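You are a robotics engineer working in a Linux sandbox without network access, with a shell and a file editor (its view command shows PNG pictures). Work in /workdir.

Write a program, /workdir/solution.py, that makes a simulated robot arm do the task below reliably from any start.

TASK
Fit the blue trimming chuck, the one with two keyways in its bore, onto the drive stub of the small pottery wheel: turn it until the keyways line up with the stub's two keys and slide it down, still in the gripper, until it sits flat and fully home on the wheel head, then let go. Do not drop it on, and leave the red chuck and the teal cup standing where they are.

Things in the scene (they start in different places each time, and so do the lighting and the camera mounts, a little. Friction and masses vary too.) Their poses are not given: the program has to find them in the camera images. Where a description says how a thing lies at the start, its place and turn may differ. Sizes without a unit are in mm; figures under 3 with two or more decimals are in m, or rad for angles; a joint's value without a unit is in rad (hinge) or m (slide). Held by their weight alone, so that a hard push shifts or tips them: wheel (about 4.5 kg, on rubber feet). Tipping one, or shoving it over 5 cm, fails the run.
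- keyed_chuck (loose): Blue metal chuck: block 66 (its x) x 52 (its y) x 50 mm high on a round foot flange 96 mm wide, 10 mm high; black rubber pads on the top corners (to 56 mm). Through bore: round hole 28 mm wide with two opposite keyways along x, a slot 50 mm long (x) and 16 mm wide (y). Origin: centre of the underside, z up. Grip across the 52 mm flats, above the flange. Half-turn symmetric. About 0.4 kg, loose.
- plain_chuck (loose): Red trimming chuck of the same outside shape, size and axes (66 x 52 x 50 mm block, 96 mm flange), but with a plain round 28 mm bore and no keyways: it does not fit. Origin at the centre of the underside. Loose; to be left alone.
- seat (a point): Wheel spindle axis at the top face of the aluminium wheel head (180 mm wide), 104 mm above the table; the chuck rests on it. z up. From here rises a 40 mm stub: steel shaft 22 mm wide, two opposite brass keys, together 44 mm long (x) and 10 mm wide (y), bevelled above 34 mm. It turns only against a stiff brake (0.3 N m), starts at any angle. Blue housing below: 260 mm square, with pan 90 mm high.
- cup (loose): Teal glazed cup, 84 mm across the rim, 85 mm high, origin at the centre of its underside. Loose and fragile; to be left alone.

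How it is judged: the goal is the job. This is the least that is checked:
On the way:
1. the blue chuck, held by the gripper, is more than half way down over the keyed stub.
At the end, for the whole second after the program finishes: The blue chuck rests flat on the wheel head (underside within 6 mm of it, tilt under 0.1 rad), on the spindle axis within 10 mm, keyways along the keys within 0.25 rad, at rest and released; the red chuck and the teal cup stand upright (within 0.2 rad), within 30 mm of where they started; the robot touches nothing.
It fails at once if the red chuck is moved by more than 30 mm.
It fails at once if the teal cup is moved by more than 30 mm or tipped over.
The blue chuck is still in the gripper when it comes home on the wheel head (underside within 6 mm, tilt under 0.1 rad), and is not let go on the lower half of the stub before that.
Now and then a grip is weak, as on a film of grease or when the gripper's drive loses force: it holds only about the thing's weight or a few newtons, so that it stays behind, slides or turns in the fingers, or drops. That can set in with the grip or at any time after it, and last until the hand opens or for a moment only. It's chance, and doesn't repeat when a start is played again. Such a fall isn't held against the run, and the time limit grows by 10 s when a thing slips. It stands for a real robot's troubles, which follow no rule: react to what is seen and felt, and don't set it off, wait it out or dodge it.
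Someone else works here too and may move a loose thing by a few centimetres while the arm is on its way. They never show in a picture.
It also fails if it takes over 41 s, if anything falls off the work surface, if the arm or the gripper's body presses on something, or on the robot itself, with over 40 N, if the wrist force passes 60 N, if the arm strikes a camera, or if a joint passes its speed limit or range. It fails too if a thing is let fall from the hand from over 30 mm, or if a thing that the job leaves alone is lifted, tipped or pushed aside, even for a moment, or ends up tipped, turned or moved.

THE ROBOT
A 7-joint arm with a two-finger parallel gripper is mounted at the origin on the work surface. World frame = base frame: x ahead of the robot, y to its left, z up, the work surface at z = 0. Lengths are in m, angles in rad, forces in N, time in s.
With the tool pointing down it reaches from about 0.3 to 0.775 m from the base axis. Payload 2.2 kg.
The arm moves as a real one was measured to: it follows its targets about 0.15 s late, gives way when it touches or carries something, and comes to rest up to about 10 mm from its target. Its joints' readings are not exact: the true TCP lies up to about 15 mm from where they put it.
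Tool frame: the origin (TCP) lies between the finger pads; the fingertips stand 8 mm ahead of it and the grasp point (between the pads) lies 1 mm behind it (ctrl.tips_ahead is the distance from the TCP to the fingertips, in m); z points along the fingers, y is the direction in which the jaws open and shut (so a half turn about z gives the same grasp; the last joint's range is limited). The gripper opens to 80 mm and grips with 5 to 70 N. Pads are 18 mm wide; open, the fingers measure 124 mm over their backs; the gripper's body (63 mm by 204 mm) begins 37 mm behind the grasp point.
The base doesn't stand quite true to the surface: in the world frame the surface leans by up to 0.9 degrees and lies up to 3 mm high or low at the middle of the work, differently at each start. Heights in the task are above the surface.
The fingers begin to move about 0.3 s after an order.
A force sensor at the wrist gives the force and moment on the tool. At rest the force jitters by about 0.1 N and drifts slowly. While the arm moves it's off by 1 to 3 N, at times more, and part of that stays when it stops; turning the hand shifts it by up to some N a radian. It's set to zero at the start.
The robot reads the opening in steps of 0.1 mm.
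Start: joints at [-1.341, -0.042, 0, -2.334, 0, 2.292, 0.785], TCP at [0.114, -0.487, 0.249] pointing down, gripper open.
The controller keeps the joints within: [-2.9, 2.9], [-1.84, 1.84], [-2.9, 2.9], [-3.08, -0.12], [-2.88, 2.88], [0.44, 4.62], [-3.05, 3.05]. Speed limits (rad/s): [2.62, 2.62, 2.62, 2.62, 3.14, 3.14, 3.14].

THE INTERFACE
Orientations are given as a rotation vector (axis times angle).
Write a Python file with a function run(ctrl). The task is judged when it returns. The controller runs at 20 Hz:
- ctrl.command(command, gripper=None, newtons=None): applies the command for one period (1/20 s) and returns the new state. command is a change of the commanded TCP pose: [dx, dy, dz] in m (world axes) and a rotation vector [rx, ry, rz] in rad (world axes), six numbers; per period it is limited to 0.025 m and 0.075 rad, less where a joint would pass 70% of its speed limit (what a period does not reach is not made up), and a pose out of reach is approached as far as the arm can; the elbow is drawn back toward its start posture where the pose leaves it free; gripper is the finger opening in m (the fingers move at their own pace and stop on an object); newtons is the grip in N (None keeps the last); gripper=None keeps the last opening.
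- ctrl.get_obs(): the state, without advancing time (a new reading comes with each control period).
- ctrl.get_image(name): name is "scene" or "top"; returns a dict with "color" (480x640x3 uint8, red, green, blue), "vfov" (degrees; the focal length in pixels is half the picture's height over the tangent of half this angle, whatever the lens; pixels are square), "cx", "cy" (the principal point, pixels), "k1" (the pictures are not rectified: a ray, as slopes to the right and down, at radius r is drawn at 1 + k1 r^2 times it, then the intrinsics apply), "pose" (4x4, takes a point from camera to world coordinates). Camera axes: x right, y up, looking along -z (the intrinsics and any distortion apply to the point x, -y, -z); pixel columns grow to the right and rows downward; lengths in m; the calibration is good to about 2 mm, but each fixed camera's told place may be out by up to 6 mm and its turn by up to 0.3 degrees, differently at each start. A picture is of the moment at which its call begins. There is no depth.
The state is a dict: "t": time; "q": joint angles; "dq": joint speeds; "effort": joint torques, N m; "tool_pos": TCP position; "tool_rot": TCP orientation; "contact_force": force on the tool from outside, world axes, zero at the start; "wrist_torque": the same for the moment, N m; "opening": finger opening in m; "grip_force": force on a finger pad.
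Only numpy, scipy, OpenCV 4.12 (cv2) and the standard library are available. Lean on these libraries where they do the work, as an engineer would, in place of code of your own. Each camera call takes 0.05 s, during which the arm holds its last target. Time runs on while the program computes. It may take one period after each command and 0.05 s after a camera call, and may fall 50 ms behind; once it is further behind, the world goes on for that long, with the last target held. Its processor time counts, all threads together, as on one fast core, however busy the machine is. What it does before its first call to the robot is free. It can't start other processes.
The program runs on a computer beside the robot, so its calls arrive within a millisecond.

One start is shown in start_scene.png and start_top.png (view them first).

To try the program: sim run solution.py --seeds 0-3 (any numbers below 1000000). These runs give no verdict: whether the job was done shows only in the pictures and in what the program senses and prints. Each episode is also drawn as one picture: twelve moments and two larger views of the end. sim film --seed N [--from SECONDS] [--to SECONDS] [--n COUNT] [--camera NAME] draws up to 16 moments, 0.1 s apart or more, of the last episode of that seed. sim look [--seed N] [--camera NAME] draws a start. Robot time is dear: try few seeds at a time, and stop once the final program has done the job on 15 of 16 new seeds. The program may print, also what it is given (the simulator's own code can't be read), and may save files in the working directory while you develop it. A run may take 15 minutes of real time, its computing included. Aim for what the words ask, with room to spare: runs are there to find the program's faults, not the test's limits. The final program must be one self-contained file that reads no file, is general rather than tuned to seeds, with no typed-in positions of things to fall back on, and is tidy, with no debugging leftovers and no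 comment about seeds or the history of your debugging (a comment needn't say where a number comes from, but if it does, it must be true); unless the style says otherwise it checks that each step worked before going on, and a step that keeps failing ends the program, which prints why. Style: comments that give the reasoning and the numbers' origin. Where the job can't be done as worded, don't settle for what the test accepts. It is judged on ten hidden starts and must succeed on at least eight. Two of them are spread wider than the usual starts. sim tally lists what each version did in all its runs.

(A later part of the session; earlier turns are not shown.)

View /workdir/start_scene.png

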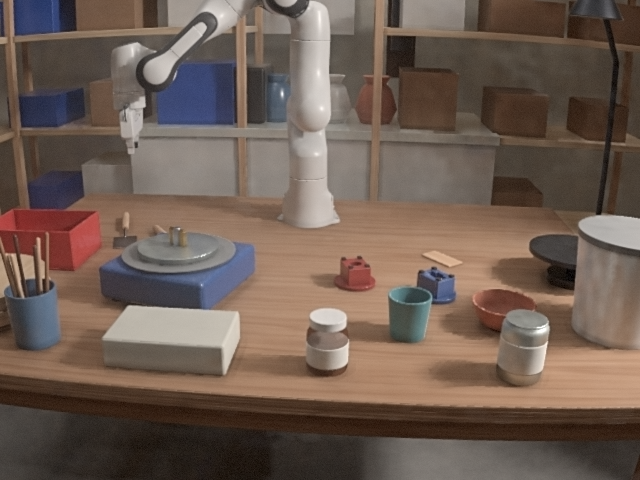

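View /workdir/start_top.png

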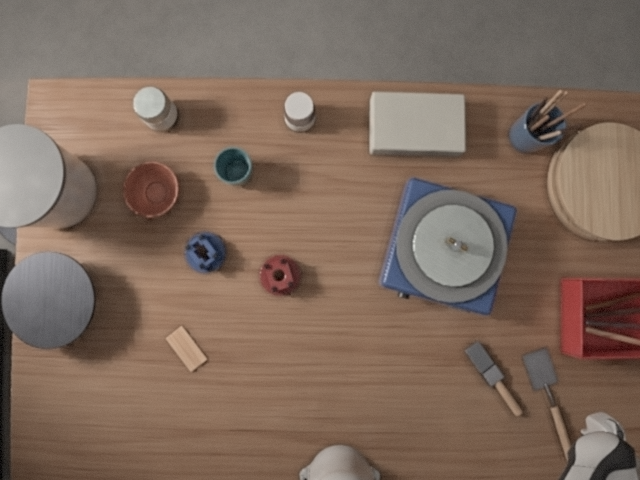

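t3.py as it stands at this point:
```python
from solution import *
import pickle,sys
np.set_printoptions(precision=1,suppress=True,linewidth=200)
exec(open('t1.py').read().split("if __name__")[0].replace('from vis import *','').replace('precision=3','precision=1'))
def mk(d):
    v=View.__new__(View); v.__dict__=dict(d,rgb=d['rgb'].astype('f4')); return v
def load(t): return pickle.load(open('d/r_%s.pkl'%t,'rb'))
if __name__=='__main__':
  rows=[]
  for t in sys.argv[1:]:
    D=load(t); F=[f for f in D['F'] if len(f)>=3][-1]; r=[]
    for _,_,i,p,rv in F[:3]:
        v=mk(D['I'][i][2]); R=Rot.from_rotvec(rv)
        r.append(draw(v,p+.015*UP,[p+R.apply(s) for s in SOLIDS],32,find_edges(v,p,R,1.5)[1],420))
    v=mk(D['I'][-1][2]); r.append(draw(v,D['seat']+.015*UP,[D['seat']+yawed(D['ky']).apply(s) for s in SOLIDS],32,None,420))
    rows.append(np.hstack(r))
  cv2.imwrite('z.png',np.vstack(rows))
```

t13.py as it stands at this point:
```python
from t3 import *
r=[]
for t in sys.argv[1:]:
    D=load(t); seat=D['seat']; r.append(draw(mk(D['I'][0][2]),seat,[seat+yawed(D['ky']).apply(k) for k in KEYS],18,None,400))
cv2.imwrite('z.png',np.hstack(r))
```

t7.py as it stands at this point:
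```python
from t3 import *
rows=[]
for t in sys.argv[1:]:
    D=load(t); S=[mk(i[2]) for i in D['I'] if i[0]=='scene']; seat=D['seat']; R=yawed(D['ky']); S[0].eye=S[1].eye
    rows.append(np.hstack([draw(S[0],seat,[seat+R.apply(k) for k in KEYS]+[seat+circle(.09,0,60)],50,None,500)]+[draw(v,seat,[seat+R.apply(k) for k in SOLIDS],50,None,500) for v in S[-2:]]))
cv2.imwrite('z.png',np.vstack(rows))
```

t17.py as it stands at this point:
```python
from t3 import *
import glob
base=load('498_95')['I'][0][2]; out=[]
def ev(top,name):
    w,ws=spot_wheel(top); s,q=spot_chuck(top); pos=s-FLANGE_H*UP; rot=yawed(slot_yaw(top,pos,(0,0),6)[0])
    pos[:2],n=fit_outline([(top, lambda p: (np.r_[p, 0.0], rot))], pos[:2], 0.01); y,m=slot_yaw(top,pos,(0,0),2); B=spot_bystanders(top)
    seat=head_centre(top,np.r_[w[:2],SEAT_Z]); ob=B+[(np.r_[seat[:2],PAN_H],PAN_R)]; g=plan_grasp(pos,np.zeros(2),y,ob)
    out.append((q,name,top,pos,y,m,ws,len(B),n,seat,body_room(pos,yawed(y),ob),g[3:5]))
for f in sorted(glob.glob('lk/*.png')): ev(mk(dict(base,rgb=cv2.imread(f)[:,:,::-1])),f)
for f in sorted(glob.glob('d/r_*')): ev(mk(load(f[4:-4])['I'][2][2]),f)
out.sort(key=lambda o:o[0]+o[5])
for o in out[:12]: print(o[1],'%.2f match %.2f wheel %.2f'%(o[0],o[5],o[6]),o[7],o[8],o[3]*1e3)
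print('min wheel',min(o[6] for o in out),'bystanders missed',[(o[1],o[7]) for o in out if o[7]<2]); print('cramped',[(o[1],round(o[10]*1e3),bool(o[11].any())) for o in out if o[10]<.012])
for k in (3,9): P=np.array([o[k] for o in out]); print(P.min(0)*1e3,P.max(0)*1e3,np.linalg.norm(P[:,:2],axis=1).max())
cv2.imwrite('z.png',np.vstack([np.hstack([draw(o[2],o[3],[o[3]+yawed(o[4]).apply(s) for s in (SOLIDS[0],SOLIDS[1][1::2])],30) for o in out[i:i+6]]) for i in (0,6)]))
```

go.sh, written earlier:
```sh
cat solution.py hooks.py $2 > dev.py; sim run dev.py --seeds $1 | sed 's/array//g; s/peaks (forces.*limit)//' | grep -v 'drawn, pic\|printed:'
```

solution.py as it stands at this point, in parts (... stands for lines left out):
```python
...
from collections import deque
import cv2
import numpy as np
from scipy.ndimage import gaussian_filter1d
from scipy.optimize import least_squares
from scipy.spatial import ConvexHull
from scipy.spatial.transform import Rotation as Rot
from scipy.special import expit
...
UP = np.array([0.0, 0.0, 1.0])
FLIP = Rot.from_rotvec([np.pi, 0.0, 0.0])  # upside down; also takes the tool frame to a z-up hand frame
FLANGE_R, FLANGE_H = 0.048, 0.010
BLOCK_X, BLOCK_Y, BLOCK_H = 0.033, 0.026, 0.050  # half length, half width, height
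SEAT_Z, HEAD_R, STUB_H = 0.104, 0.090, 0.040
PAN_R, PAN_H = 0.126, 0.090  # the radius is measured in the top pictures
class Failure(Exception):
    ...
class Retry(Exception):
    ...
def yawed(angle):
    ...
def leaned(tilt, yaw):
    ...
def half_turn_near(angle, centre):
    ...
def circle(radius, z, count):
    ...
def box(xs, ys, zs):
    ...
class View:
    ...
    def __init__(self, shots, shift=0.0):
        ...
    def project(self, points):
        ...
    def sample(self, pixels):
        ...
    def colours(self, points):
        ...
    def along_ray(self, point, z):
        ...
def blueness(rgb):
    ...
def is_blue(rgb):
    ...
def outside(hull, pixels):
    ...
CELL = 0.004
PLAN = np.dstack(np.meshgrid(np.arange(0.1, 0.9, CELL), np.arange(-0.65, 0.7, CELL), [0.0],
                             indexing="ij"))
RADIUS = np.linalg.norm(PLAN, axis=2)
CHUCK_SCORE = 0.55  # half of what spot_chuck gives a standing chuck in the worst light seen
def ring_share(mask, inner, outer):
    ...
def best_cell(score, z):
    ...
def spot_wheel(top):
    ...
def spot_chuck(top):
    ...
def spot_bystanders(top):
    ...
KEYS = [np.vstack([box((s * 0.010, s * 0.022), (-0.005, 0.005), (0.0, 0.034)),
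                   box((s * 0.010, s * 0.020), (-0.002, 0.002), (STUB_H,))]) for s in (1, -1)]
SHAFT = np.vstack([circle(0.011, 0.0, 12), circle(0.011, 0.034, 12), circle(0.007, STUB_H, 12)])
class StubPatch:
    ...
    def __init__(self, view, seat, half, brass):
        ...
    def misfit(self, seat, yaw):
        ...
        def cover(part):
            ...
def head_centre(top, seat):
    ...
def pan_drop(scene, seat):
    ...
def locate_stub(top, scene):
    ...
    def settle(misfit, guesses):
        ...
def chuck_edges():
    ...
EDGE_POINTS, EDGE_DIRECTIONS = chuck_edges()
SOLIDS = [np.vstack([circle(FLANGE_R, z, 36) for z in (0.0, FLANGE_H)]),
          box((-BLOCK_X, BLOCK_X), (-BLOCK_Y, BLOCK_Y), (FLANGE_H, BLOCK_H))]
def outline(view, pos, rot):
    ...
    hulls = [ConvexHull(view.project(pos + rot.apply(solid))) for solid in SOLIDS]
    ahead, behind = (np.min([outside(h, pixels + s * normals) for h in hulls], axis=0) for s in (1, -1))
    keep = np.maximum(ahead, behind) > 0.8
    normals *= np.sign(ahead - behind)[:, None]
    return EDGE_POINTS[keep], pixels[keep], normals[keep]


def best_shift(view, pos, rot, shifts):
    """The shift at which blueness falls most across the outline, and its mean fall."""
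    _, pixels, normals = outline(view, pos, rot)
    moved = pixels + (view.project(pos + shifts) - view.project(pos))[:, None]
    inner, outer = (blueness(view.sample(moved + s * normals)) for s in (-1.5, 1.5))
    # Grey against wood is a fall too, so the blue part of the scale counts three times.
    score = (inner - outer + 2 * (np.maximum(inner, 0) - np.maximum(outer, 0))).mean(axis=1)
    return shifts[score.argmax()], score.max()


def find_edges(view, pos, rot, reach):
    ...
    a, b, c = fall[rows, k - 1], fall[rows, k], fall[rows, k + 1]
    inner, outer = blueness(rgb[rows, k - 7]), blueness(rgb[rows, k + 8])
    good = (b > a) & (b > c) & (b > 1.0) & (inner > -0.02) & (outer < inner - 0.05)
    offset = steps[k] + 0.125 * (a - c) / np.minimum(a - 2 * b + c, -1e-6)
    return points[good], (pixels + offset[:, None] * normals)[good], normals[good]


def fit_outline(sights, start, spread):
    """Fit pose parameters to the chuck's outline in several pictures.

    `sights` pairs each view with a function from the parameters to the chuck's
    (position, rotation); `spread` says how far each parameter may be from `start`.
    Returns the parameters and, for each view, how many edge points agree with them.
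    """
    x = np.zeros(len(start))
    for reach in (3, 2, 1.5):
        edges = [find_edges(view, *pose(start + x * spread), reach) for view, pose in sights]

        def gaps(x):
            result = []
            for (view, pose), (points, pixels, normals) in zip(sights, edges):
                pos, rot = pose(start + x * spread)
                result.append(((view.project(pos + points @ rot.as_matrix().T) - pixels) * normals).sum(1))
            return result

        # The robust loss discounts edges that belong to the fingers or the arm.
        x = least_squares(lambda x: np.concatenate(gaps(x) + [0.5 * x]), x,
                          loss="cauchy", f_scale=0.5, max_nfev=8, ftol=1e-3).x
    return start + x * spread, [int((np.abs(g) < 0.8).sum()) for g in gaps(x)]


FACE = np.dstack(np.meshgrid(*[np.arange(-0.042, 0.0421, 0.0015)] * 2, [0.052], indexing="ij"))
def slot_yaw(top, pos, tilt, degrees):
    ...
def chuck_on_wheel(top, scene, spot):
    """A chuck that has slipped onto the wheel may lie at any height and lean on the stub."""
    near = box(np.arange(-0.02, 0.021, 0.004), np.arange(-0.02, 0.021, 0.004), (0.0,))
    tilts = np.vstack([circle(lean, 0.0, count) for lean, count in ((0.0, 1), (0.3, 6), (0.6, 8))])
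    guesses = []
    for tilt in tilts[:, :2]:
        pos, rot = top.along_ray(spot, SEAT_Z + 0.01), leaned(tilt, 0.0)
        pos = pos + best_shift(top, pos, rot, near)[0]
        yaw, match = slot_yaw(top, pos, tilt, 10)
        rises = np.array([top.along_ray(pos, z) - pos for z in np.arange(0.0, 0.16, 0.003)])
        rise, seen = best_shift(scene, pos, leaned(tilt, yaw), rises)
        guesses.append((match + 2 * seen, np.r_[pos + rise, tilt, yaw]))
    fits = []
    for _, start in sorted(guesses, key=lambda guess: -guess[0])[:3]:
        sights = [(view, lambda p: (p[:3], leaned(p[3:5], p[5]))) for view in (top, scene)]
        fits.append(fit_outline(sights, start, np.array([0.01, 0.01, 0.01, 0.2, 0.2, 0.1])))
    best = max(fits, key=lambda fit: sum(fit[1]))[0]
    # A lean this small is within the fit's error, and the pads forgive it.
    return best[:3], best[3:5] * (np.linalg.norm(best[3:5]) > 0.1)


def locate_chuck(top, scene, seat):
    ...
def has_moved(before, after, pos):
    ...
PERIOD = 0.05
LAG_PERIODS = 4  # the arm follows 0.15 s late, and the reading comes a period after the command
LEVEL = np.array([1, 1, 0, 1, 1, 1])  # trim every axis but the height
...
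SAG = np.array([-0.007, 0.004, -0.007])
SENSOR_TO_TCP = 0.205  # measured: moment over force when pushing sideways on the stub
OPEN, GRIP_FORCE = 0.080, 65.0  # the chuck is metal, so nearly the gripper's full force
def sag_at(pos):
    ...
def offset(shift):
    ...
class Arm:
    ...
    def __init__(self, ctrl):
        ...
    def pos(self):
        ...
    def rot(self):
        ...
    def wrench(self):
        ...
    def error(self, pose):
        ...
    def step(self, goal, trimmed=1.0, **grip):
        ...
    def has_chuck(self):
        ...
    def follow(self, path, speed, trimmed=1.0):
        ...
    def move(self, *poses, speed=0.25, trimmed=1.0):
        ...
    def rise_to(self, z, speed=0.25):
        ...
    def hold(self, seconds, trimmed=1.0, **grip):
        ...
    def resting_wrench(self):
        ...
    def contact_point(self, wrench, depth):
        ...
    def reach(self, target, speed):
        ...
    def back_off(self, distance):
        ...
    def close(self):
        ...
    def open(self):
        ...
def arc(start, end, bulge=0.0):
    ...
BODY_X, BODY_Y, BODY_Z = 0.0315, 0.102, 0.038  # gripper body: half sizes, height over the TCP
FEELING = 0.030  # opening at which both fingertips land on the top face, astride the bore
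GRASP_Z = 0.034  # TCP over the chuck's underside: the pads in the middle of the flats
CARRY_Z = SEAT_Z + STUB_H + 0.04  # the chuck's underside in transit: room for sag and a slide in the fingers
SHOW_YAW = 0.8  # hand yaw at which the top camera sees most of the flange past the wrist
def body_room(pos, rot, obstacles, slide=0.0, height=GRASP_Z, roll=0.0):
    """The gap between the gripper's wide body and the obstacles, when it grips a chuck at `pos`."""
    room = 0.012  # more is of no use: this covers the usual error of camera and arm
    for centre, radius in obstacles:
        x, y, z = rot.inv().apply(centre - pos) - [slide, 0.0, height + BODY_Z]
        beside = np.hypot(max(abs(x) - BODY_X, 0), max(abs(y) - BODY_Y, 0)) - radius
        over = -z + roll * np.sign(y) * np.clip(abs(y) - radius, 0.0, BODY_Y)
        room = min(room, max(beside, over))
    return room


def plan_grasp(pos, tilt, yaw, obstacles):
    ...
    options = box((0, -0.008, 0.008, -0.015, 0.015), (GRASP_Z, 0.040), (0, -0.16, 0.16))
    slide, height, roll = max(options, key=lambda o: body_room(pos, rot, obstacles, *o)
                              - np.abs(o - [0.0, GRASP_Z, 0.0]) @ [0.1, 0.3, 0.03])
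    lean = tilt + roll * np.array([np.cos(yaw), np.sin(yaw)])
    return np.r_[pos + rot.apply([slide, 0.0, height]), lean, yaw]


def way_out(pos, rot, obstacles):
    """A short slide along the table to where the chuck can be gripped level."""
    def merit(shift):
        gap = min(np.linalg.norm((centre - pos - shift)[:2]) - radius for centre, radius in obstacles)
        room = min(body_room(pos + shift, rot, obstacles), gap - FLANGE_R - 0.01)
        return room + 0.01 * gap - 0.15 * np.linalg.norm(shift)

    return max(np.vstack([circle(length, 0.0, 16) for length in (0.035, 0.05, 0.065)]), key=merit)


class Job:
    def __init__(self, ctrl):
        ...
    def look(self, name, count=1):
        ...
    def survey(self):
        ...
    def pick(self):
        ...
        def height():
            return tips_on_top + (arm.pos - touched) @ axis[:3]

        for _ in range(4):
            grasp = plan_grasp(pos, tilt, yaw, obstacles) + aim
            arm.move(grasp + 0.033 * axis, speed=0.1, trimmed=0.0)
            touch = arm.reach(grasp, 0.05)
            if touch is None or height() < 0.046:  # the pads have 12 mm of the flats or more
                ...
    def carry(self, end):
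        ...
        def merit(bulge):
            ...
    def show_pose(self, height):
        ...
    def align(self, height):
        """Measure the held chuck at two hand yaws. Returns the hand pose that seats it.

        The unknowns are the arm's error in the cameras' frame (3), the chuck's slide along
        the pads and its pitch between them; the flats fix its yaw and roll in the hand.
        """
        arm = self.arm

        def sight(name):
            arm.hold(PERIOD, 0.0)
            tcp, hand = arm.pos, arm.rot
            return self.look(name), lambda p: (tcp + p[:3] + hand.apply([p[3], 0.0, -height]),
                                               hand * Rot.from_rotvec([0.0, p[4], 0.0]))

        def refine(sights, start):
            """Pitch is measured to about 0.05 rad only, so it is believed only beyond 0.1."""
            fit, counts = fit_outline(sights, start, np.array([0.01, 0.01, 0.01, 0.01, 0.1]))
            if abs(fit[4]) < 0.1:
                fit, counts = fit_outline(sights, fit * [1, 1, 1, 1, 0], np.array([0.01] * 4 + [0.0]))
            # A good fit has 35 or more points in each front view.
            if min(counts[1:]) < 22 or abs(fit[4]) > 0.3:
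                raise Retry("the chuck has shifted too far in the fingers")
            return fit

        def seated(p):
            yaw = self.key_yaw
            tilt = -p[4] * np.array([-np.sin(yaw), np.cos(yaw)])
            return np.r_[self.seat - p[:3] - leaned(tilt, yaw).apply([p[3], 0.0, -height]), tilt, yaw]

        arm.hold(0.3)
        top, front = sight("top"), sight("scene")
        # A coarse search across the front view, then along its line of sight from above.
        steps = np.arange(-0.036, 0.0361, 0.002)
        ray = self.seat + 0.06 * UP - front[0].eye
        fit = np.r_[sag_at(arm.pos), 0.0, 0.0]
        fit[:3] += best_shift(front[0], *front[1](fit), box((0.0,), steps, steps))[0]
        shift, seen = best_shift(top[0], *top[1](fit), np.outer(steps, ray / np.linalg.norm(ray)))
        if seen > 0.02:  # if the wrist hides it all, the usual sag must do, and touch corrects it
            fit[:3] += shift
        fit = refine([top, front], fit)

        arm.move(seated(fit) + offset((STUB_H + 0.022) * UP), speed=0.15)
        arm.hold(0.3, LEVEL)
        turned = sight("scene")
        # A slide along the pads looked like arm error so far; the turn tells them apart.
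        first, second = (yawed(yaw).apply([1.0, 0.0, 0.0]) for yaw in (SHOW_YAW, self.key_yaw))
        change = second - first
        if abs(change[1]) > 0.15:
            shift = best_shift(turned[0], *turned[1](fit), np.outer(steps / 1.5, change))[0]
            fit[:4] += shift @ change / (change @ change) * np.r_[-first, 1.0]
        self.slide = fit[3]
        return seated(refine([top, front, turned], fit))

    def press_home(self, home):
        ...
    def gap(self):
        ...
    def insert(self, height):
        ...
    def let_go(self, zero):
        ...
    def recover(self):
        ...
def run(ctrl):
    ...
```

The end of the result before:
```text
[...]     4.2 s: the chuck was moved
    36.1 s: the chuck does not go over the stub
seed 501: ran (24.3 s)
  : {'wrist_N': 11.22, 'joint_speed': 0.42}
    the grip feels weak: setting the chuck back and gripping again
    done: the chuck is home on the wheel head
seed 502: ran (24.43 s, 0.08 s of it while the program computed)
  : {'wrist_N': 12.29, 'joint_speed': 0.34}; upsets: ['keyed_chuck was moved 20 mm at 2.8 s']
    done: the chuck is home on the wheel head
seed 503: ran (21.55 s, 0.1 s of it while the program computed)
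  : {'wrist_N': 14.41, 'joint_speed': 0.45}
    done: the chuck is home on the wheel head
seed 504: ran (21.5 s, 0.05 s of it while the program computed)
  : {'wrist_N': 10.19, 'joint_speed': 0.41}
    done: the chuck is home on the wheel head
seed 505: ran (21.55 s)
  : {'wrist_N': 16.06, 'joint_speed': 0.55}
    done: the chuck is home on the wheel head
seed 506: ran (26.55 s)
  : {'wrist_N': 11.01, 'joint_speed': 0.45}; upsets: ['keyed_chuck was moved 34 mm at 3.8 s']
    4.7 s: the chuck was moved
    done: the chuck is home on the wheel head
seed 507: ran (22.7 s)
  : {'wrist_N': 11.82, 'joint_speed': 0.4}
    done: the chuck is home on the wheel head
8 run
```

```bash
cd /workdir; sh go.sh 500 > o.txt; cat o.txt; t=$(ls -t d/r_* | head -1 | sed 's/d.r_//;s/.pkl//'); python3 t3.py $t; mv z.png a.png; python3 t13.py $t; mv z.png b.png; python3 t7.py $t; python3 -c "
import cv2,numpy as np
a,b,c=[cv2.imread(x) for x in('a.png','b.png','z.png')]
o=np.zeros((920,1900,3),'uint8'); o[:420,:1680]=a; o[420:,:1500]=c; o[420:820,1500:]=b; cv2.imwrite('z.png',o)"
```

View /workdir/z.png

```text
seed 500: stopped at 41.00 s: out of time (41.0 s)
  : {'wrist_N': 10.45, 'joint_speed': 0.5}; upsets: ['keyed_chuck was moved 22 mm at 3.4 s']
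      0.2 __init__ (([476.9, -83.4, 104. ]), -0.17, ([ 0.4, -4.9,  0. ]))
      2.7 survey (([564. , 122.5,   0. ]), ([0., 0.]), 0.03, [([720., 294.,  85.]), ([464., 398.,  56.])])
    4.2 s: the chuck was moved
      7.0 survey (([580.5, 108. ,   0. ]), ([0., 0.]), 0.03, [([720., 294.,  85.]), ([464., 398.,  56.])])
     10.1 reach ((([-2.8, -0.4,  7. ]), ([ 0.6, -3.7])), ([  0.5,   0. , -13.1,   0.6,   1.5, -10.5]), ([587.6, 105.3,  64.1]))
     12.4 reach ((([-3. ,  0.8,  9.5]), ([ 18.4, -96.1])), ([ -1.6,   0.1, -16. ,   3.4,   7.5,  -1.7]), ([604.7, 105.8,  51.6]))
     13.7 pick 45.5
     18.2 align (([-50.7,  -6.8, -22.9, -22.7,   0. ]), [0, 68, 64])
     21.3 press_home (([551.1, -80.1, 194.3]), ([ 0.1,  0.4, 12.6]), ([-61.6, -22.7]))
     21.4 gap [ 2. 20.]
     26.4 press_home (([548.1, -83.7, 192.7]), ([ 0.7,  0.8, 13.7]), ([-58.8, -16. ]))
     26.5 gap [ 0. 22.]
     31.4 press_home (([544.5, -85.9, 191.6]), ([ 0.6,  0.1, 12.5]), ([-56.2,  -2.8]))
     31.4 gap [-2. 22.]
     36.4 press_home (([539.2, -85.8, 192. ]), ([-0.3,  0.1, 12.3]), ([-50.8,  -2.8]))
     36.5 gap [ 0. 24.]
    37.5 s: the chuck does not go over the stub
    log 476_83
1 run
```

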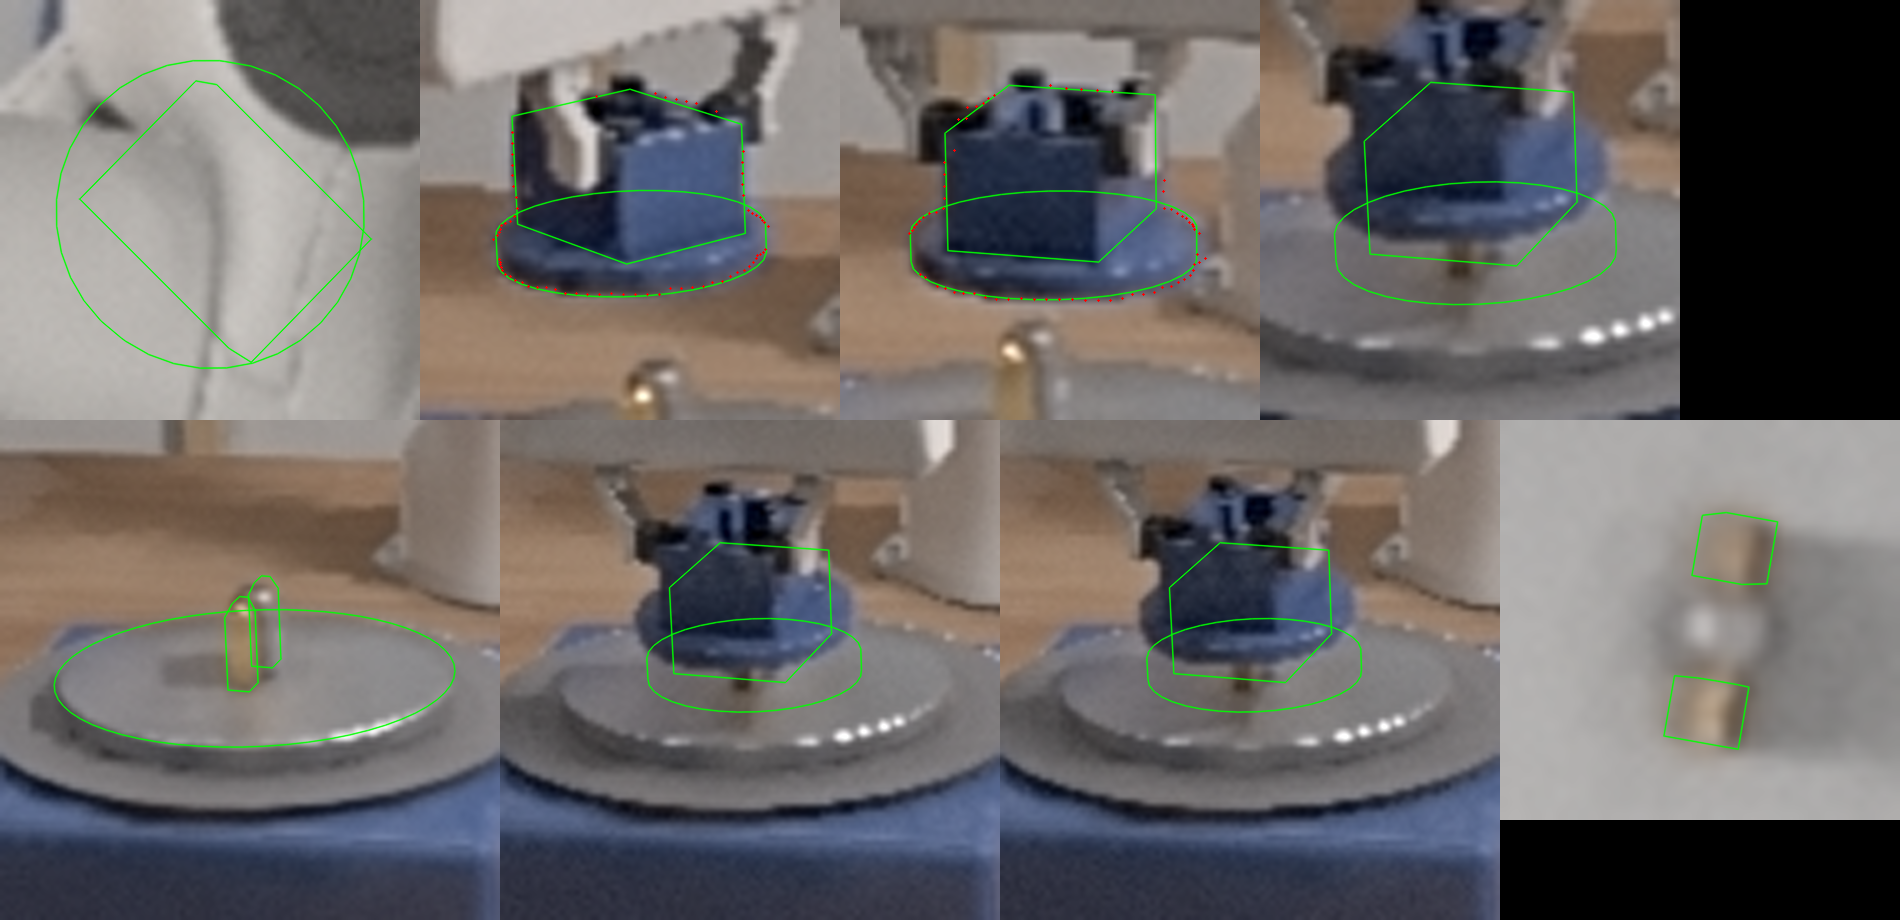

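```bash
cd /workdir; cat > t19.py <<'E'
from t3 import *
import glob
src=open('solution.py').read()
G={}; exec(src,G)
bs=G['best_shift']; fo=G['fit_outline']; O=[]
def b2(*a): r=bs(*a); O.append('bs %s %.3f'%(r[0]*1e3,r[1])); return r
def f2(*a): r=fo(*a); O.append('fit %s %s'%(r[0]*1e3,r[1])); return r
G['best_shift']=b2; G['fit_outline']=f2
for f in sorted(glob.glob('d/r_*')):
    D=load(f[4:-4]); FF=[x for x in D['F'] if len(x)==3]
    if not FF: continue
    s0=mk(D['I'][1][2]); seat,ky,sh=locate_stub(mk(D['I'][0][2]),s0); Q=[D['I'][x[2]] for x in FF[-1]]; O.clear()
    if '476_83' in f: cv2.imwrite('z.png',draw(mk(Q[0][2]),seat,[],90,None,720))
    class A(G['Arm']):
        def __init__(s): pass
        def hold(s,*a): s.obs=Q[0][1]
        def move(s,*a,**k): pass
    def look(n):
        v=mk(Q.pop(0)[2])
        if n=='scene': v.eye=s0.eye+sh
        return v
    j=G['Job'].__new__(G['Job']); j.arm=A(); j.look=look; j.seat=seat; j.key_yaw=D['ky']
    try: home=j.align(.036 if '476_83' not in f else .0455)
    except Exception as e: print(f,repr(e)); continue
    P=[e for e in D['E'] if e[0]=='probe']
    print(f[4:-4],O if '476_83' in f else (O[1],O[-1]),((P[0][1][:3]+P[0][2])-home[:3])[:2]*1e3 if P else '')
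E
python3 t19.py
```

View /workdir/z.png

```text
376_242 ('bs [9.2 2.6 2.8] 0.149', 'fit [ 2.5  9.  -2.4  4.   0. ] [23, 45, 55]') 
383_281 ('bs [1.8 0.6 0.5] 0.154', 'fit [-7.6  5.1 -7.6 10.5  0. ] [27, 51, 54]') 
397_322 ('bs [3.6 1.2 1.1] 0.097', 'fit [-0.8  2.3  3.7  2.8  0. ] [17, 52, 48]') 
416_245 ('bs [3.7 1.1 1. ] 0.102', 'fit [-2.4  2.5 -4.4  3.5  0. ] [27, 50, 54]') 
428_174 ('bs [5.6 1.4 1.6] 0.151', 'fit [-5.6 -1.8 -2.2  8.   0. ] [31, 46, 52]') [-1.4 -1. ]
433_114 ('bs [1.9 0.4 0.6] 0.156', 'fit [-5.1  6.6 -6.   1.2  0. ] [31, 48, 49]') 
437_121 ('bs [5.6 1.2 1.8] 0.098', 'fit [ 1.7 -0.7 -4.6 -4.2  0. ] [23, 47, 47]') [ 0.8 -2.2]
444_105 ('bs [-5.7 -1.1 -1.6] 0.116', 'fit [ -4.    9.6 -11.4 -10.9   0. ] [26, 47, 51]') 
446_145 ('bs [3.7 0.8 1.2] 0.096', 'fit [-1.5 -1.  -8.9 -0.8  0. ] [29, 45, 50]') 
454_212 ('bs [1.8 0.5 0.6] 0.094', 'fit [-7.5  2.9 -4.4  6.   0. ] [25, 50, 49]') [ 1.5 -0.8]
469_221 ('bs [3.6 1.1 1.2] 0.116', 'fit [ -2.1   7.4 -14.3   1.8   0. ] [23, 46, 45]') 
474_337 ('bs [-3.6 -1.3 -1.1] 0.059', 'fit [-6.7 11.2 -1.3  0.6  0. ] [16, 51, 43]') [ 0.8 -2.3]
475_169 ('bs [1.9 0.5 0.6] 0.054', 'fit [-3.2  1.3 -5.5 -2.5  0. ] [29, 55, 42]') 
476_233 ('bs [3.7 1.1 1.2] 0.163', 'fit [-2.9 10.2  6.1  2.5  0. ] [20, 47, 47]') 
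476_83 ['bs [  0. -16.   8.] 0.321', 'bs [-9.4 -1.7 -3. ] 0.006', 'fit [-66.8 -19.1 -24.   -6.7 -18.7] [0, 72]', 'fit [-70.6 -18.8 -25.3  -8.9   0. ] [0, 72]', 'bs [-5.  15.3 -0. ] 0.399', 'fit [-47.6  -6.2 -22.2 -22.5 -13.8] [0, 67, 66]', 'fit [-50.6  -6.8 -22.9 -22.8   0. ] [0, 68, 64]'] 
488_300 ('bs [-0. -0. -0.] 0.085', 'fit [ -5.7   4.9 -12.5   1.9   0. ] [17, 49, 42]') 
492_88 ('bs [3.8 0.7 1.2] 0.084', 'fit [ 1.7  8.8 -8.5 -9.1  0. ] [24, 45, 61]') 
498_95 ('bs [5.7 1.1 1.7] 0.108', 'fit [-4.7 -4.6  0.6  7.1  0. ] [37, 49, 38]') 
509_266 ('bs [5.5 1.8 1.6] 0.122', 'fit [ -0.2   2.4 -11.4   3.6   0. ] [19, 49, 50]') 
513_262 ('bs [16.3  5.3  5.4] 0.132', 'fit [5.9 7.5 0.1 8.5 0. ] [24, 39, 43]') 
519_191 ('bs [5.5 1.5 1.8] 0.120', 'fit [ 5.   5.7 -3.8 -5.2  0. ] [23, 44, 50]') 
526_190 ('bs [-1.9 -0.5 -0.6] 0.152', 'fit [-6.  14.2 -1.9 -1.1  0. ] [24, 53, 52]') 
535_142 ('bs [-0. -0. -0.] 0.123', 'fit [-3.  -0.3 -9.4 -5.3  0. ] [27, 49, 50]') [-0.6 -1.5]
567_248 ('bs [3.6 1.2 1.2] 0.094', 'fit [  0.2   7.9 -11.7  -1.1   0. ] [19, 49, 54]') 
568_284 ('bs [10.7  3.9  3.7] 0.079', 'fit [ 1.4  4.6 -2.1  7.   0. ] [16, 52, 50]') 
572_200 ('bs [1.8 0.6 0.6] 0.074', 'fit [-4.1  1.7 -7.4 -1.7  0. ] [23, 52, 41]') [ 0.7 -1.8]
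576_250 ('bs [5.4 1.8 1.8] 0.135', 'fit [ -2.5   6.2 -10.2   5.4   0. ] [25, 54, 47]') 
591_288 ('bs [-5.4 -2.  -1.8] 0.069', 'fit [-4.4 18.1 -0.7 -8.5  0. ] [14, 48, 38]') [-1.1  0.5]
```

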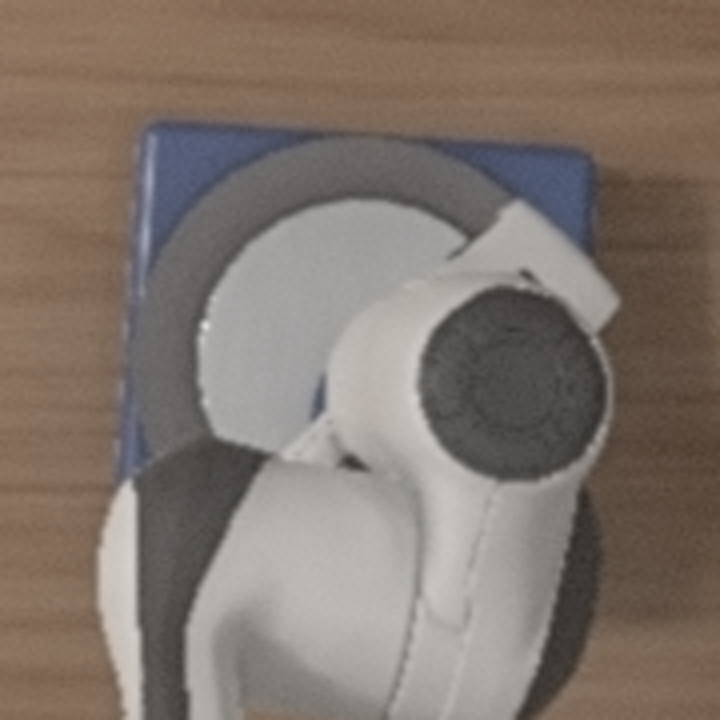

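```bash
cd /workdir; python3 - <<'E'
s=open('solution.py').read()
def rep(a,b,n=1):
    global s
    assert s.count(a)==n,(s.count(a),a); s=s.replace(a,b)
def between(a,b,new):
    global s
    i=s.index(a); j=s.index(b,i) if b else len(s); s=s[:i]+new+s[j:]
between("    room = 0.012  # more","def way_out",'''    belly = BELLY + [slide, 0.0, height]
    belly = pos + rot.apply(belly + roll * belly[:, 1:2] * UP)
    gaps = [np.maximum(np.linalg.norm((belly - top)[:, :2], axis=1) - radius, belly[:, 2] - top[2]).min()
            for top, radius in obstacles]
    return min(gaps + [0.012])  # more is of no use: this covers the usual error of camera and arm


def plan_grasp(pos, tilt, yaw, obstacles):
    """The grasp nearest to the central one that keeps the gripper's body clear.

    The body passes over the red chuck but not over the cup or the pan. Near those
    the hand shifts a little along the flats, grips higher, or rolls its near end up.
    """
    rot = leaned(tilt, yaw)
    options = np.vstack([box((0.0, -0.008, 0.008), (GRASP_Z, 0.040), (0.0,)),
                         box((0.0,), (0.040, 0.044), (-0.16, 0.16))])
    # Each departure from the central grasp must be paid for in room gained.
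    slide, height, roll = max(options, key=lambda o: body_room(pos, rot, obstacles, *o)
                              - np.abs(o - [0.0, GRASP_Z, 0.0]) @ [0.1, 0.3, 0.02])
    lean = tilt + roll * np.array([np.cos(yaw), np.sin(yaw)])
    return np.r_[pos + rot.apply([slide, 0.0, height]), lean, yaw]


''')
rep("FEELING =","BELLY = box(np.linspace(-BODY_X, BODY_X, 5), np.linspace(-BODY_Y, BODY_Y, 21), (BODY_Z,))\nFEELING =")
rep("height() < 0.046:  # the pads have 12 mm of the flats or more","height() < 0.047:  # the pads have 11 mm of the flats or more")
between("        def refine(sights","        def seated",'''        def refine(sights, start):
            """Pitch is measured to about 0.05 rad only, so it is believed only beyond 0.1."""
            # The front view cannot judge depth, so without the top view the usual sag must do.
            spread = np.array([0.01 if visible else 0.0, 0.01, 0.01, 0.01, 0.1])
            fit, counts = fit_outline(sights, start, spread)
            if abs(fit[4]) < 0.1:
                level = np.array([1, 1, 1, 1, 0])
                fit, counts = fit_outline(sights, fit * level, spread * level)
            # A good fit has 35 or more points in each front view.
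            if min(counts[1:]) < 22 or abs(fit[4]) > 0.3 or abs(fit[0] - start[0]) > 0.025:
                raise Retry("the chuck has shifted too far in the fingers")
            return fit

''')
between("        arm.hold(0.3)\n        top, front","        fit = refine([top, front], fit)",'''        steps = np.arange(-0.036, 0.0361, 0.002)
        for second_try in (False, True):
            if second_try:  # farther from under the top camera, it sees more past the wrist
                arm.move(arm.goal + offset([-0.04, -0.07, 0.0]))
            arm.hold(0.3)
            top, front = sight("top"), sight("scene")
            # A coarse search across the front view, then along its line of sight from above.
            ray = arm.pos - front[0].eye
            fit = np.r_[sag_at(arm.pos), 0.0, 0.0]
            fit[:3] += best_shift(front[0], *front[1](fit), box((0.0,), steps, steps))[0]
            shift, seen = best_shift(top[0], *top[1](fit), np.outer(steps, ray / np.linalg.norm(ray)))
            visible = seen > 0.03  # a fair piece of the flange scores 0.05 to 0.16
            if visible:
                fit[:3] += shift
                break
''')
open('solution.py','w').write(s)
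E
sed -i 's/def hold(s,\*a): s.obs=Q\[0\]\[1\]/def hold(s,*a): s.obs=Q[0][1]; s.goal=np.zeros(6)/' t19.py; python3 t19.py | cut -c1-150 | grep ') \[\|476_83'; python3 t17.py | grep cramped
cat > inj4.py <<'E'
_pg=plan_grasp
def plan_grasp(pos,tilt,yaw,obs): return _pg(pos,tilt,yaw,obs)+offset(yawed(yaw).apply([.016,0,0]))
E
sh go.sh 500,207,264 pl.py | grep -v 'gap\|press_home'; sh go.sh 21 inj4.py
```

```text
428_174 ('bs [5.7 1.3 1.4] 0.152', 'fit [-5.6 -1.7 -2.2  7.9  0. ] [31, 47, 54]') [-1.4 -1. ]
437_121 ('bs [5.7 1.2 1.6] 0.098', 'fit [ 1.7 -0.7 -4.6 -4.1  0. ] [23, 47, 47]') [ 0.8 -2.2]
454_212 ('bs [1.9 0.5 0.5] 0.093', 'fit [-7.1  3.4 -4.3  5.4  0. ] [25, 49, 47]') [ 2. -1.]
474_337 ('bs [-3.6 -1.3 -1. ] 0.059', 'fit [-6.4 11.6 -1.3  0.1  0. ] [16, 51, 43]') [ 0.9 -2.3]
d/r_476_83.pkl IndexError('list index out of range')
535_142 ('bs [-0. -0. -0.] 0.123', 'fit [-3.  -0.3 -9.4 -5.3  0. ] [27, 49, 50]') [-0.6 -1.5]
572_200 ('bs [1.9 0.5 0.5] 0.074', 'fit [-4.1  1.8 -7.4 -1.7  0. ] [23, 52, 41]') [ 0.7 -1.7]
591_288 ('bs [-5.5 -1.9 -1.6] 0.069', 'fit [-4.4 18.  -0.7 -8.5  0. ] [13, 49, 41]') [-1.1  0.5]
cramped [('lk/223.png', -1, False), ('lk/249.png', 12, False), ('lk/207.png', -13, True), ('d/r_444_105.pkl', -13, True), ('lk/264.png', -13, True), ('d/r_476_83.pkl', -7, True), ('lk/230.png', -13, True), ('d/r_513_262.pkl', 4, False), ('lk/242.png', 6, False), ('lk/279.png', 3, False), ('lk/268.png', 11, False), ('d/r_376_242.pkl', -13, True), ('lk/218.png', 9, False), ('lk/284.png', 5, False), ('d/r_433_114.pkl', -1, True), ('lk/233.png', -3, True)]
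seed 500: ran (29.06 s, 0.06 s of it while the program computed)
  : {'wrist_N': 9.83, 'joint_speed': 0.47}; upsets: ['keyed_chuck was moved 22 mm at 3.5 s']
      0.3 __init__ (([476.9, -83.4, 104. ]), -0.17, ([ 0.4, -4.9,  0. ]))
      2.8 survey (([564.3, 122.7,   0. ]), ([0., 0.]), 0.03, [([720., 294.,  85.]), ([464., 398.,  56.])])
    4.2 s: the chuck was moved
      7.1 survey (([580.5, 108.5,   0. ]), ([0., 0.]), 0.03, [([720., 294.,  85.]), ([464., 394.,  56.])])
     10.2 reach ((([-2.7, -0.1,  6.7]), ([ -1.8, -13.1])), ([  0.5,   0. , -13.1,   0.7,   1.5, -10.4]), ([587.6, 105.8,  64.1]))
    plan [   0.     0.    44.  -159.9   -5.6    0. ] room -9.3
     12.2 reach (None, ([  2.2,  -0.7, -13.1,   3.8,  -2.9,  -8. ]), ([585.9, 105.7,  58.4]))
     15.6 reach (None, ([-5.1,  2.8, -3.4, 40.9,  6.3,  6.8]), ([606.6, 134.6,  48.7]))
     16.8 pick 42.5
     21.4 align (([  1.6,   2.7,  -6.3, -10.4,   0. ]), [15, 46, 50])
    done: the chuck is home on the wheel head
    log 476_83
seed 207: ran (25.2 s)
  : {'wrist_N': 9.01, 'joint_speed': 0.38}; upsets: ['keyed_chuck was moved 16 mm at 2.6 s']
      0.2 __init__ (([ 444.3, -105. ,  104. ]), 0.98, ([ 2.3, -4.1, -5.7]))
      3.5 survey (([601.7, 257.9,   0. ]), ([0., 0.]), 1.95, [([704., 250.,  85.]), ([484., 154.,  56.])])
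      6.5 reach ((([-2.7, -1.3,  6.4]), ([  3.2, -38.6])), ([  0.7,   0.6, -12.6,  -0.5,  -1.7,   0.9]), ([609. , 256.4,  67.6]))
    plan [   0.     0.    44.    59.9 -148.3    0. ] room -13.0
      8.5 reach (None, ([  3.1,   1.1, -12.4,  -1.5,  -3.4,  -1. ]), ([607.3, 256.2,  61.2]))
     12.2 reach (None, ([-2.2,  1.4, -9.7, -8.1, 40.7, -8.8]), ([576.5, 290.9,  53.4]))
     13.4 pick 39.9
     17.7 align (([-4.8,  8.5, -7. , -7.7,  0. ]), [32, 46, 48])
    done: the chuck is home on the wheel head
    log 444_105
seed 264: ran (22.95 s)
  : {'wrist_N': 9.7, 'joint_speed': 0.43}; upsets: ['keyed_chuck was moved 24 mm at 2.7 s']
      0.2 __init__ (([ 513.8, -262.4,  104. ]), -0.23, ([-2.4, -0.1,  6. ]))
      3.4 survey (([620. , 324.7,   0. ]), ([0., 0.]), 0.42, [([736., 242.,  85.]), ([416., 190.,  56.])])
      6.2 reach ((([-2.9, -0.9,  7.1]), ([ 11.2, -34.8])), ([  0.1,   0.2, -12.9,   2.8,  -5.6,   1.4]), ([627.9, 324.3,  65.9]))
    plan [-7.3 -3.3 34.   0.   0.   0. ] room 3.8
      8.2 reach (None, ([  0.7,   0.2, -13.5,  -0.7,  -3.1,   0.2]), ([620. , 321. ,  50.9]))
      9.4 pick 34.3
     15.1 align (([ 5.7,  7.6, -1.8,  1.5,  0. ]), [23, 35, 44])
    done: the chuck is home on the wheel head
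    log 513_262
3 run
seed 21: ran (22.65 s)
  : {'wrist_N': 9.42, 'joint_speed': 0.4}
      0.2 __init__ (([492.4, -88.4, 104. ]), 0.15, ([ 1.8,  5. , -5.2]))
      2.8 survey (([586.4, 108.5,   0. ]), ([0., 0.]), 1.08, [([696., 254.,  85.]), ([536., 358.,  56.])])
      5.7 reach ((([-2.5, -0.4,  7.4]), ([ -4.9, -16.8])), ([ -1.4,  -0.3, -14.7,   1.2,   1.8,   9.4]), ([595.4, 106.1,  65.7]))
      7.9 reach (None, ([  0.7,  -0.1, -15.5,   2. ,  -7.2,  11.1]), ([600.9, 120.1,  50.1]))
      9.2 pick 34.5
     15.1 align (([  0.6,   9.9,  -8.7, -25.2,   0. ]), [13, 43, 49])
     18.8 press_home (([518.2, -94.5, 148.1]), ([-1.7,  0.3, 12.6]), ([-21.6, -13.4]))
     18.9 gap [ 2. -2.]
     21.4 gap [0. 0.]
    done: the chuck is home on the wheel head
    log 492_88
1 run
```

```bash
cd /workdir; python3 -c "import solution"; md5sum solution.py; grep -n "print(\|open(\|dbg\|seed" solution.py; sim run solution.py --seeds 700-707 | sed 's/peaks (forces.*limit)//' | grep -v 'printed:'
```

```text
a87c65fd3ca4142c87d009db39c576c4  solution.py
543:    def open(self):
677:        arm.open()
704:            arm.open()
715:            print("the grip feels weak: setting the chuck back and gripping again")
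717:            arm.open()
864:        arm.open()
878:                print(trouble)
882:        arm.open()
895:                print("done: the chuck is home on the wheel head")
898:                print(f"{job.arm.obs['t']:.1f} s: {trouble}")
902:        print(f"stopped: {reason}")
seed 700: ran (23.65 s, 0.05 s of it while the program computed)
  : {'wrist_N': 15.44, 'joint_speed': 0.31}; upsets: ['keyed_chuck was moved 31 mm at 2.6 s']
    done: the chuck is home on the wheel head
seed 701: ran (22.3 s)
  : {'wrist_N': 12.82, 'joint_speed': 0.35}; upsets: ['keyed_chuck was moved 23 mm at 2.4 s']
    done: the chuck is home on the wheel head
seed 702: ran (23.49 s, 0.09 s of it while the program computed)
  : {'wrist_N': 9.99, 'joint_speed': 0.38}
    done: the chuck is home on the wheel head
seed 703: ran (22.85 s)
  : {'wrist_N': 10.03, 'joint_speed': 0.37}
    done: the chuck is home on the wheel head
seed 704: ran (25.12 s, 0.07 s of it while the program computed)
  : {'wrist_N': 12.62, 'joint_speed': 0.41}; upsets: ['keyed_chuck was moved 15 mm at 2.7 s']
    the grip feels weak: setting the chuck back and gripping again
    done: the chuck is home on the wheel head
seed 705: ran (23.45 s)
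  : {'wrist_N': 12.44, 'joint_speed': 0.35}; upsets: ['keyed_chuck was moved 32 mm at 2.6 s']
    done: the chuck is home on the wheel head
seed 706: ran (21.75 s)
  : {'wrist_N': 10.51, 'joint_speed': 0.53}
    done: the chuck is home on the wheel head
seed 707: ran (23.85 s)
  : {'wrist_N': 14.12, 'joint_speed': 0.42}
    done: the chuck is home on the wheel head
seed 700 drawn, picture: /workdir/pics/film_86_700.png
seed 701 drawn, picture: /workdir/pics/film_86_701.png
seed 702 drawn, picture: /workdir/pics/film_86_702.png
seed 703 drawn, picture: /workdir/pics/film_86_703.png
seed 704 drawn, picture: /workdir/pics/film_86_704.png
seed 705 drawn, picture: /workdir/pics/film_86_705.png
seed 706 drawn, picture: /workdir/pics/film_86_706.png
seed 707 drawn, picture: /workdir/pics/film_86_707.png
8 run
```

```bash
cd /workdir; sim run solution.py --seeds 708-715 | sed 's/peaks (forces.*limit)//' | grep -v 'printed:\|drawn'; python3 - <<'E'
import cv2,glob,numpy as np
T=[]
for s in range(700,716):
    im=cv2.imread(sorted(glob.glob('pics/film_*_%d.png'%s))[-1])
    a=cv2.resize(im[0:225,0:300],(600,450))[160:330,60:480]; b=im[675:,600:][160:330,60:480]
    t=np.vstack([a,b]); cv2.putText(t,str(s),(4,16),0,.6,(0,255,255),2); T.append(t)
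cv2.imwrite('z.png',np.vstack([np.hstack(T[i:i+4]) for i in range(0,16,4)]))
E
md5sum solution.py; sim tally | tail -8
```

View /workdir/z.png

```text
seed 708: ran (23.06 s, 0.06 s of it while the program computed)
  : {'wrist_N': 10.25, 'joint_speed': 0.44}
    done: the chuck is home on the wheel head
seed 709: ran (29.87 s, 0.07 s of it while the program computed)
  : {'wrist_N': 11.15, 'joint_speed': 0.46}; upsets: ['keyed_chuck was moved 29 mm at 3.5 s']
    4.4 s: the chuck was moved
    done: the chuck is home on the wheel head
seed 710: ran (21.75 s)
  : {'wrist_N': 10.55, 'joint_speed': 0.56}
    done: the chuck is home on the wheel head
seed 711: ran (23.5 s)
  : {'wrist_N': 11.67, 'joint_speed': 0.41}; upsets: ['keyed_chuck was moved 17 mm at 2.1 s']
    done: the chuck is home on the wheel head
seed 712: ran (28.37 s, 0.07 s of it while the program computed)
  : {'wrist_N': 9.17, 'joint_speed': 0.44}; upsets: ['keyed_chuck was moved 18 mm at 4.7 s']
    5.4 s: the chuck was moved
    done: the chuck is home on the wheel head
seed 713: ran (21.8 s)
  : {'wrist_N': 11.65, 'joint_speed': 0.41}; upsets: ['keyed_chuck was moved 25 mm at 2.0 s']
    done: the chuck is home on the wheel head
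seed 714: ran (23.32 s, 0.07 s of it while the program computed)
  : {'wrist_N': 12.42, 'joint_speed': 0.41}
    done: the chuck is home on the wheel head
seed 715: ran (25.41 s, 0.06 s of it while the program computed)
  : {'wrist_N': 13.18, 'joint_speed': 0.4}; upsets: ['keyed_chuck was moved 33 mm at 2.5 s']
    the grip feels weak: setting the chuck back and gripping again
    done: the chuck is home on the wheel head
8 run
a87c65fd3ca4142c87d009db39c576c4  solution.py
version 12, solution.py: 8 runs, on seeds 100-107; peak wrist force 14 N, highest fall 121 mm, largest shift of a thing to be left alone 0 mm
version 13, dev.py: 1 runs, on seeds 100; peak wrist force 3 N, highest fall 0 mm, largest shift of a thing to be left alone 0 mm
version 14, dev.py: 6 runs, on seeds 100,207,222,230,233,264; peak wrist force 14 N, highest fall 0 mm, largest shift of a thing to be left alone 0 mm
version 15, solution.py: 8 runs, on seeds 500-507; peak wrist force 16 N, highest fall 0 mm, largest shift of a thing to be left alone 0 mm
version 16, dev.py: 1 runs, on seeds 500; peak wrist force 10 N, highest fall 0 mm, largest shift of a thing to be left alone 0 mm
version 17, dev.py: 3 runs, on seeds 207,264,500; peak wrist force 10 N, highest fall 0 mm, largest shift of a thing to be left alone 0 mm
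version 18, dev.py: 1 runs, on seeds 21; peak wrist force 9 N, highest fall 0 mm, largest shift of a thing to be left alone 0 mm
version 19, solution.py as it stands: 16 runs, on seeds 700-715; peak wrist force 15 N, highest fall 0 mm, largest shift of a thing to be left alone 0 mm
```

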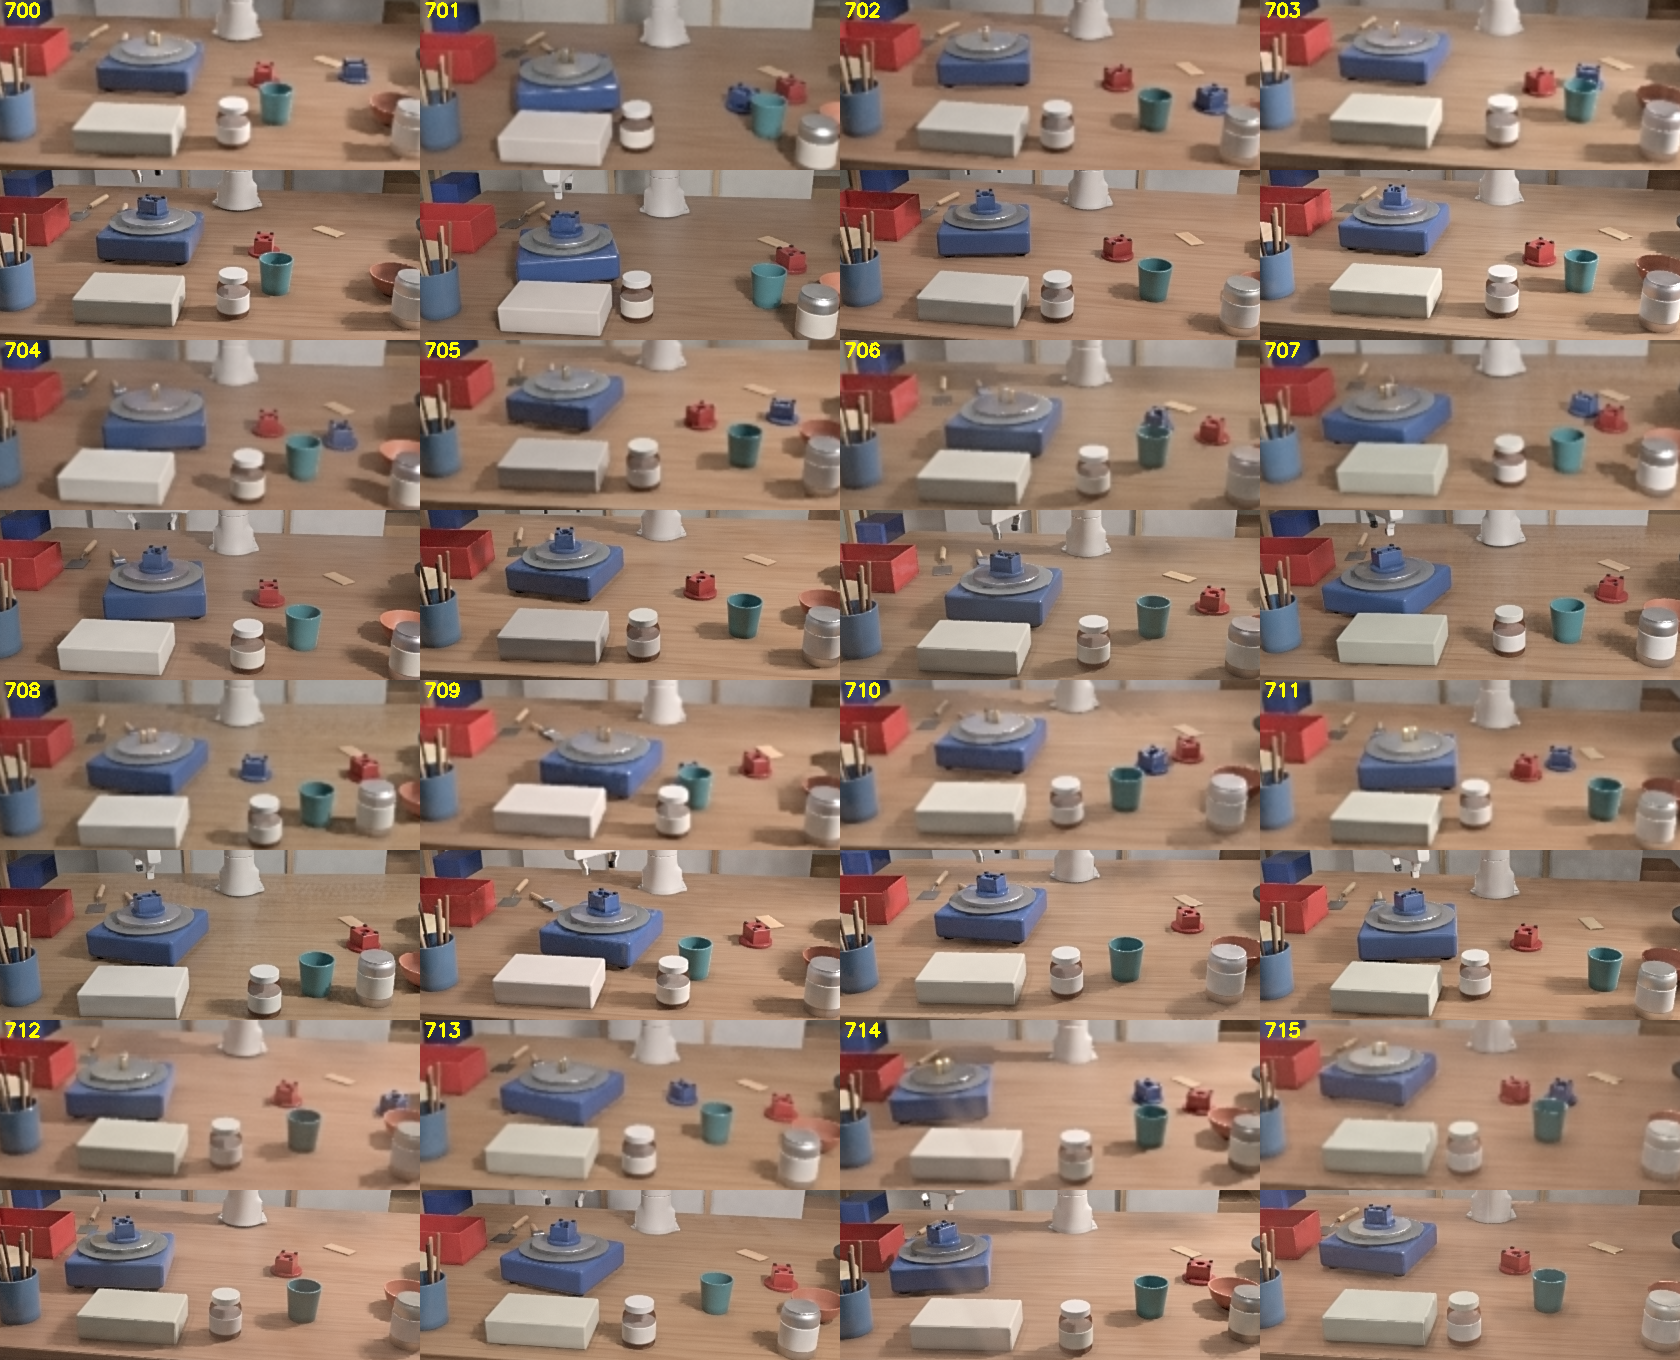

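```bash
cd /workdir; sim tally
```

```text
versions 1-7: 35 runs
version 8, dev.py: 4 runs, on seeds 4-7; peak wrist force 18 N, highest fall 60 mm, largest shift of a thing to be left alone 0 mm
version 9, dev.py: 8 runs, on seeds 20-27; peak wrist force 15 N, highest fall 0 mm, largest shift of a thing to be left alone 0 mm
version 10, dev.py: 2 runs, on seeds 20-21; peak wrist force 13 N, highest fall 3 mm, largest shift of a thing to be left alone 0 mm
version 11, dev.py: 1 runs, on seeds 20; peak wrist force 12 N, highest fall 0 mm, largest shift of a thing to be left alone 0 mm
version 12, solution.py: 8 runs, on seeds 100-107; peak wrist force 14 N, highest fall 121 mm, largest shift of a thing to be left alone 0 mm
version 13, dev.py: 1 runs, on seeds 100; peak wrist force 3 N, highest fall 0 mm, largest shift of a thing to be left alone 0 mm
version 14, dev.py: 6 runs, on seeds 100,207,222,230,233,264; peak wrist force 14 N, highest fall 0 mm, largest shift of a thing to be left alone 0 mm
version 15, solution.py: 8 runs, on seeds 500-507; peak wrist force 16 N, highest fall 0 mm, largest shift of a thing to be left alone 0 mm
version 16, dev.py: 1 runs, on seeds 500; peak wrist force 10 N, highest fall 0 mm, largest shift of a thing to be left alone 0 mm
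version 17, dev.py: 3 runs, on seeds 207,264,500; peak wrist force 10 N, highest fall 0 mm, largest shift of a thing to be left alone 0 mm
version 18, dev.py: 1 runs, on seeds 21; peak wrist force 9 N, highest fall 0 mm, largest shift of a thing to be left alone 0 mm
version 19, solution.py as it stands: 16 runs, on seeds 700-715; peak wrist force 15 N, highest fall 0 mm, largest shift of a thing to be left alone 0 mm
```

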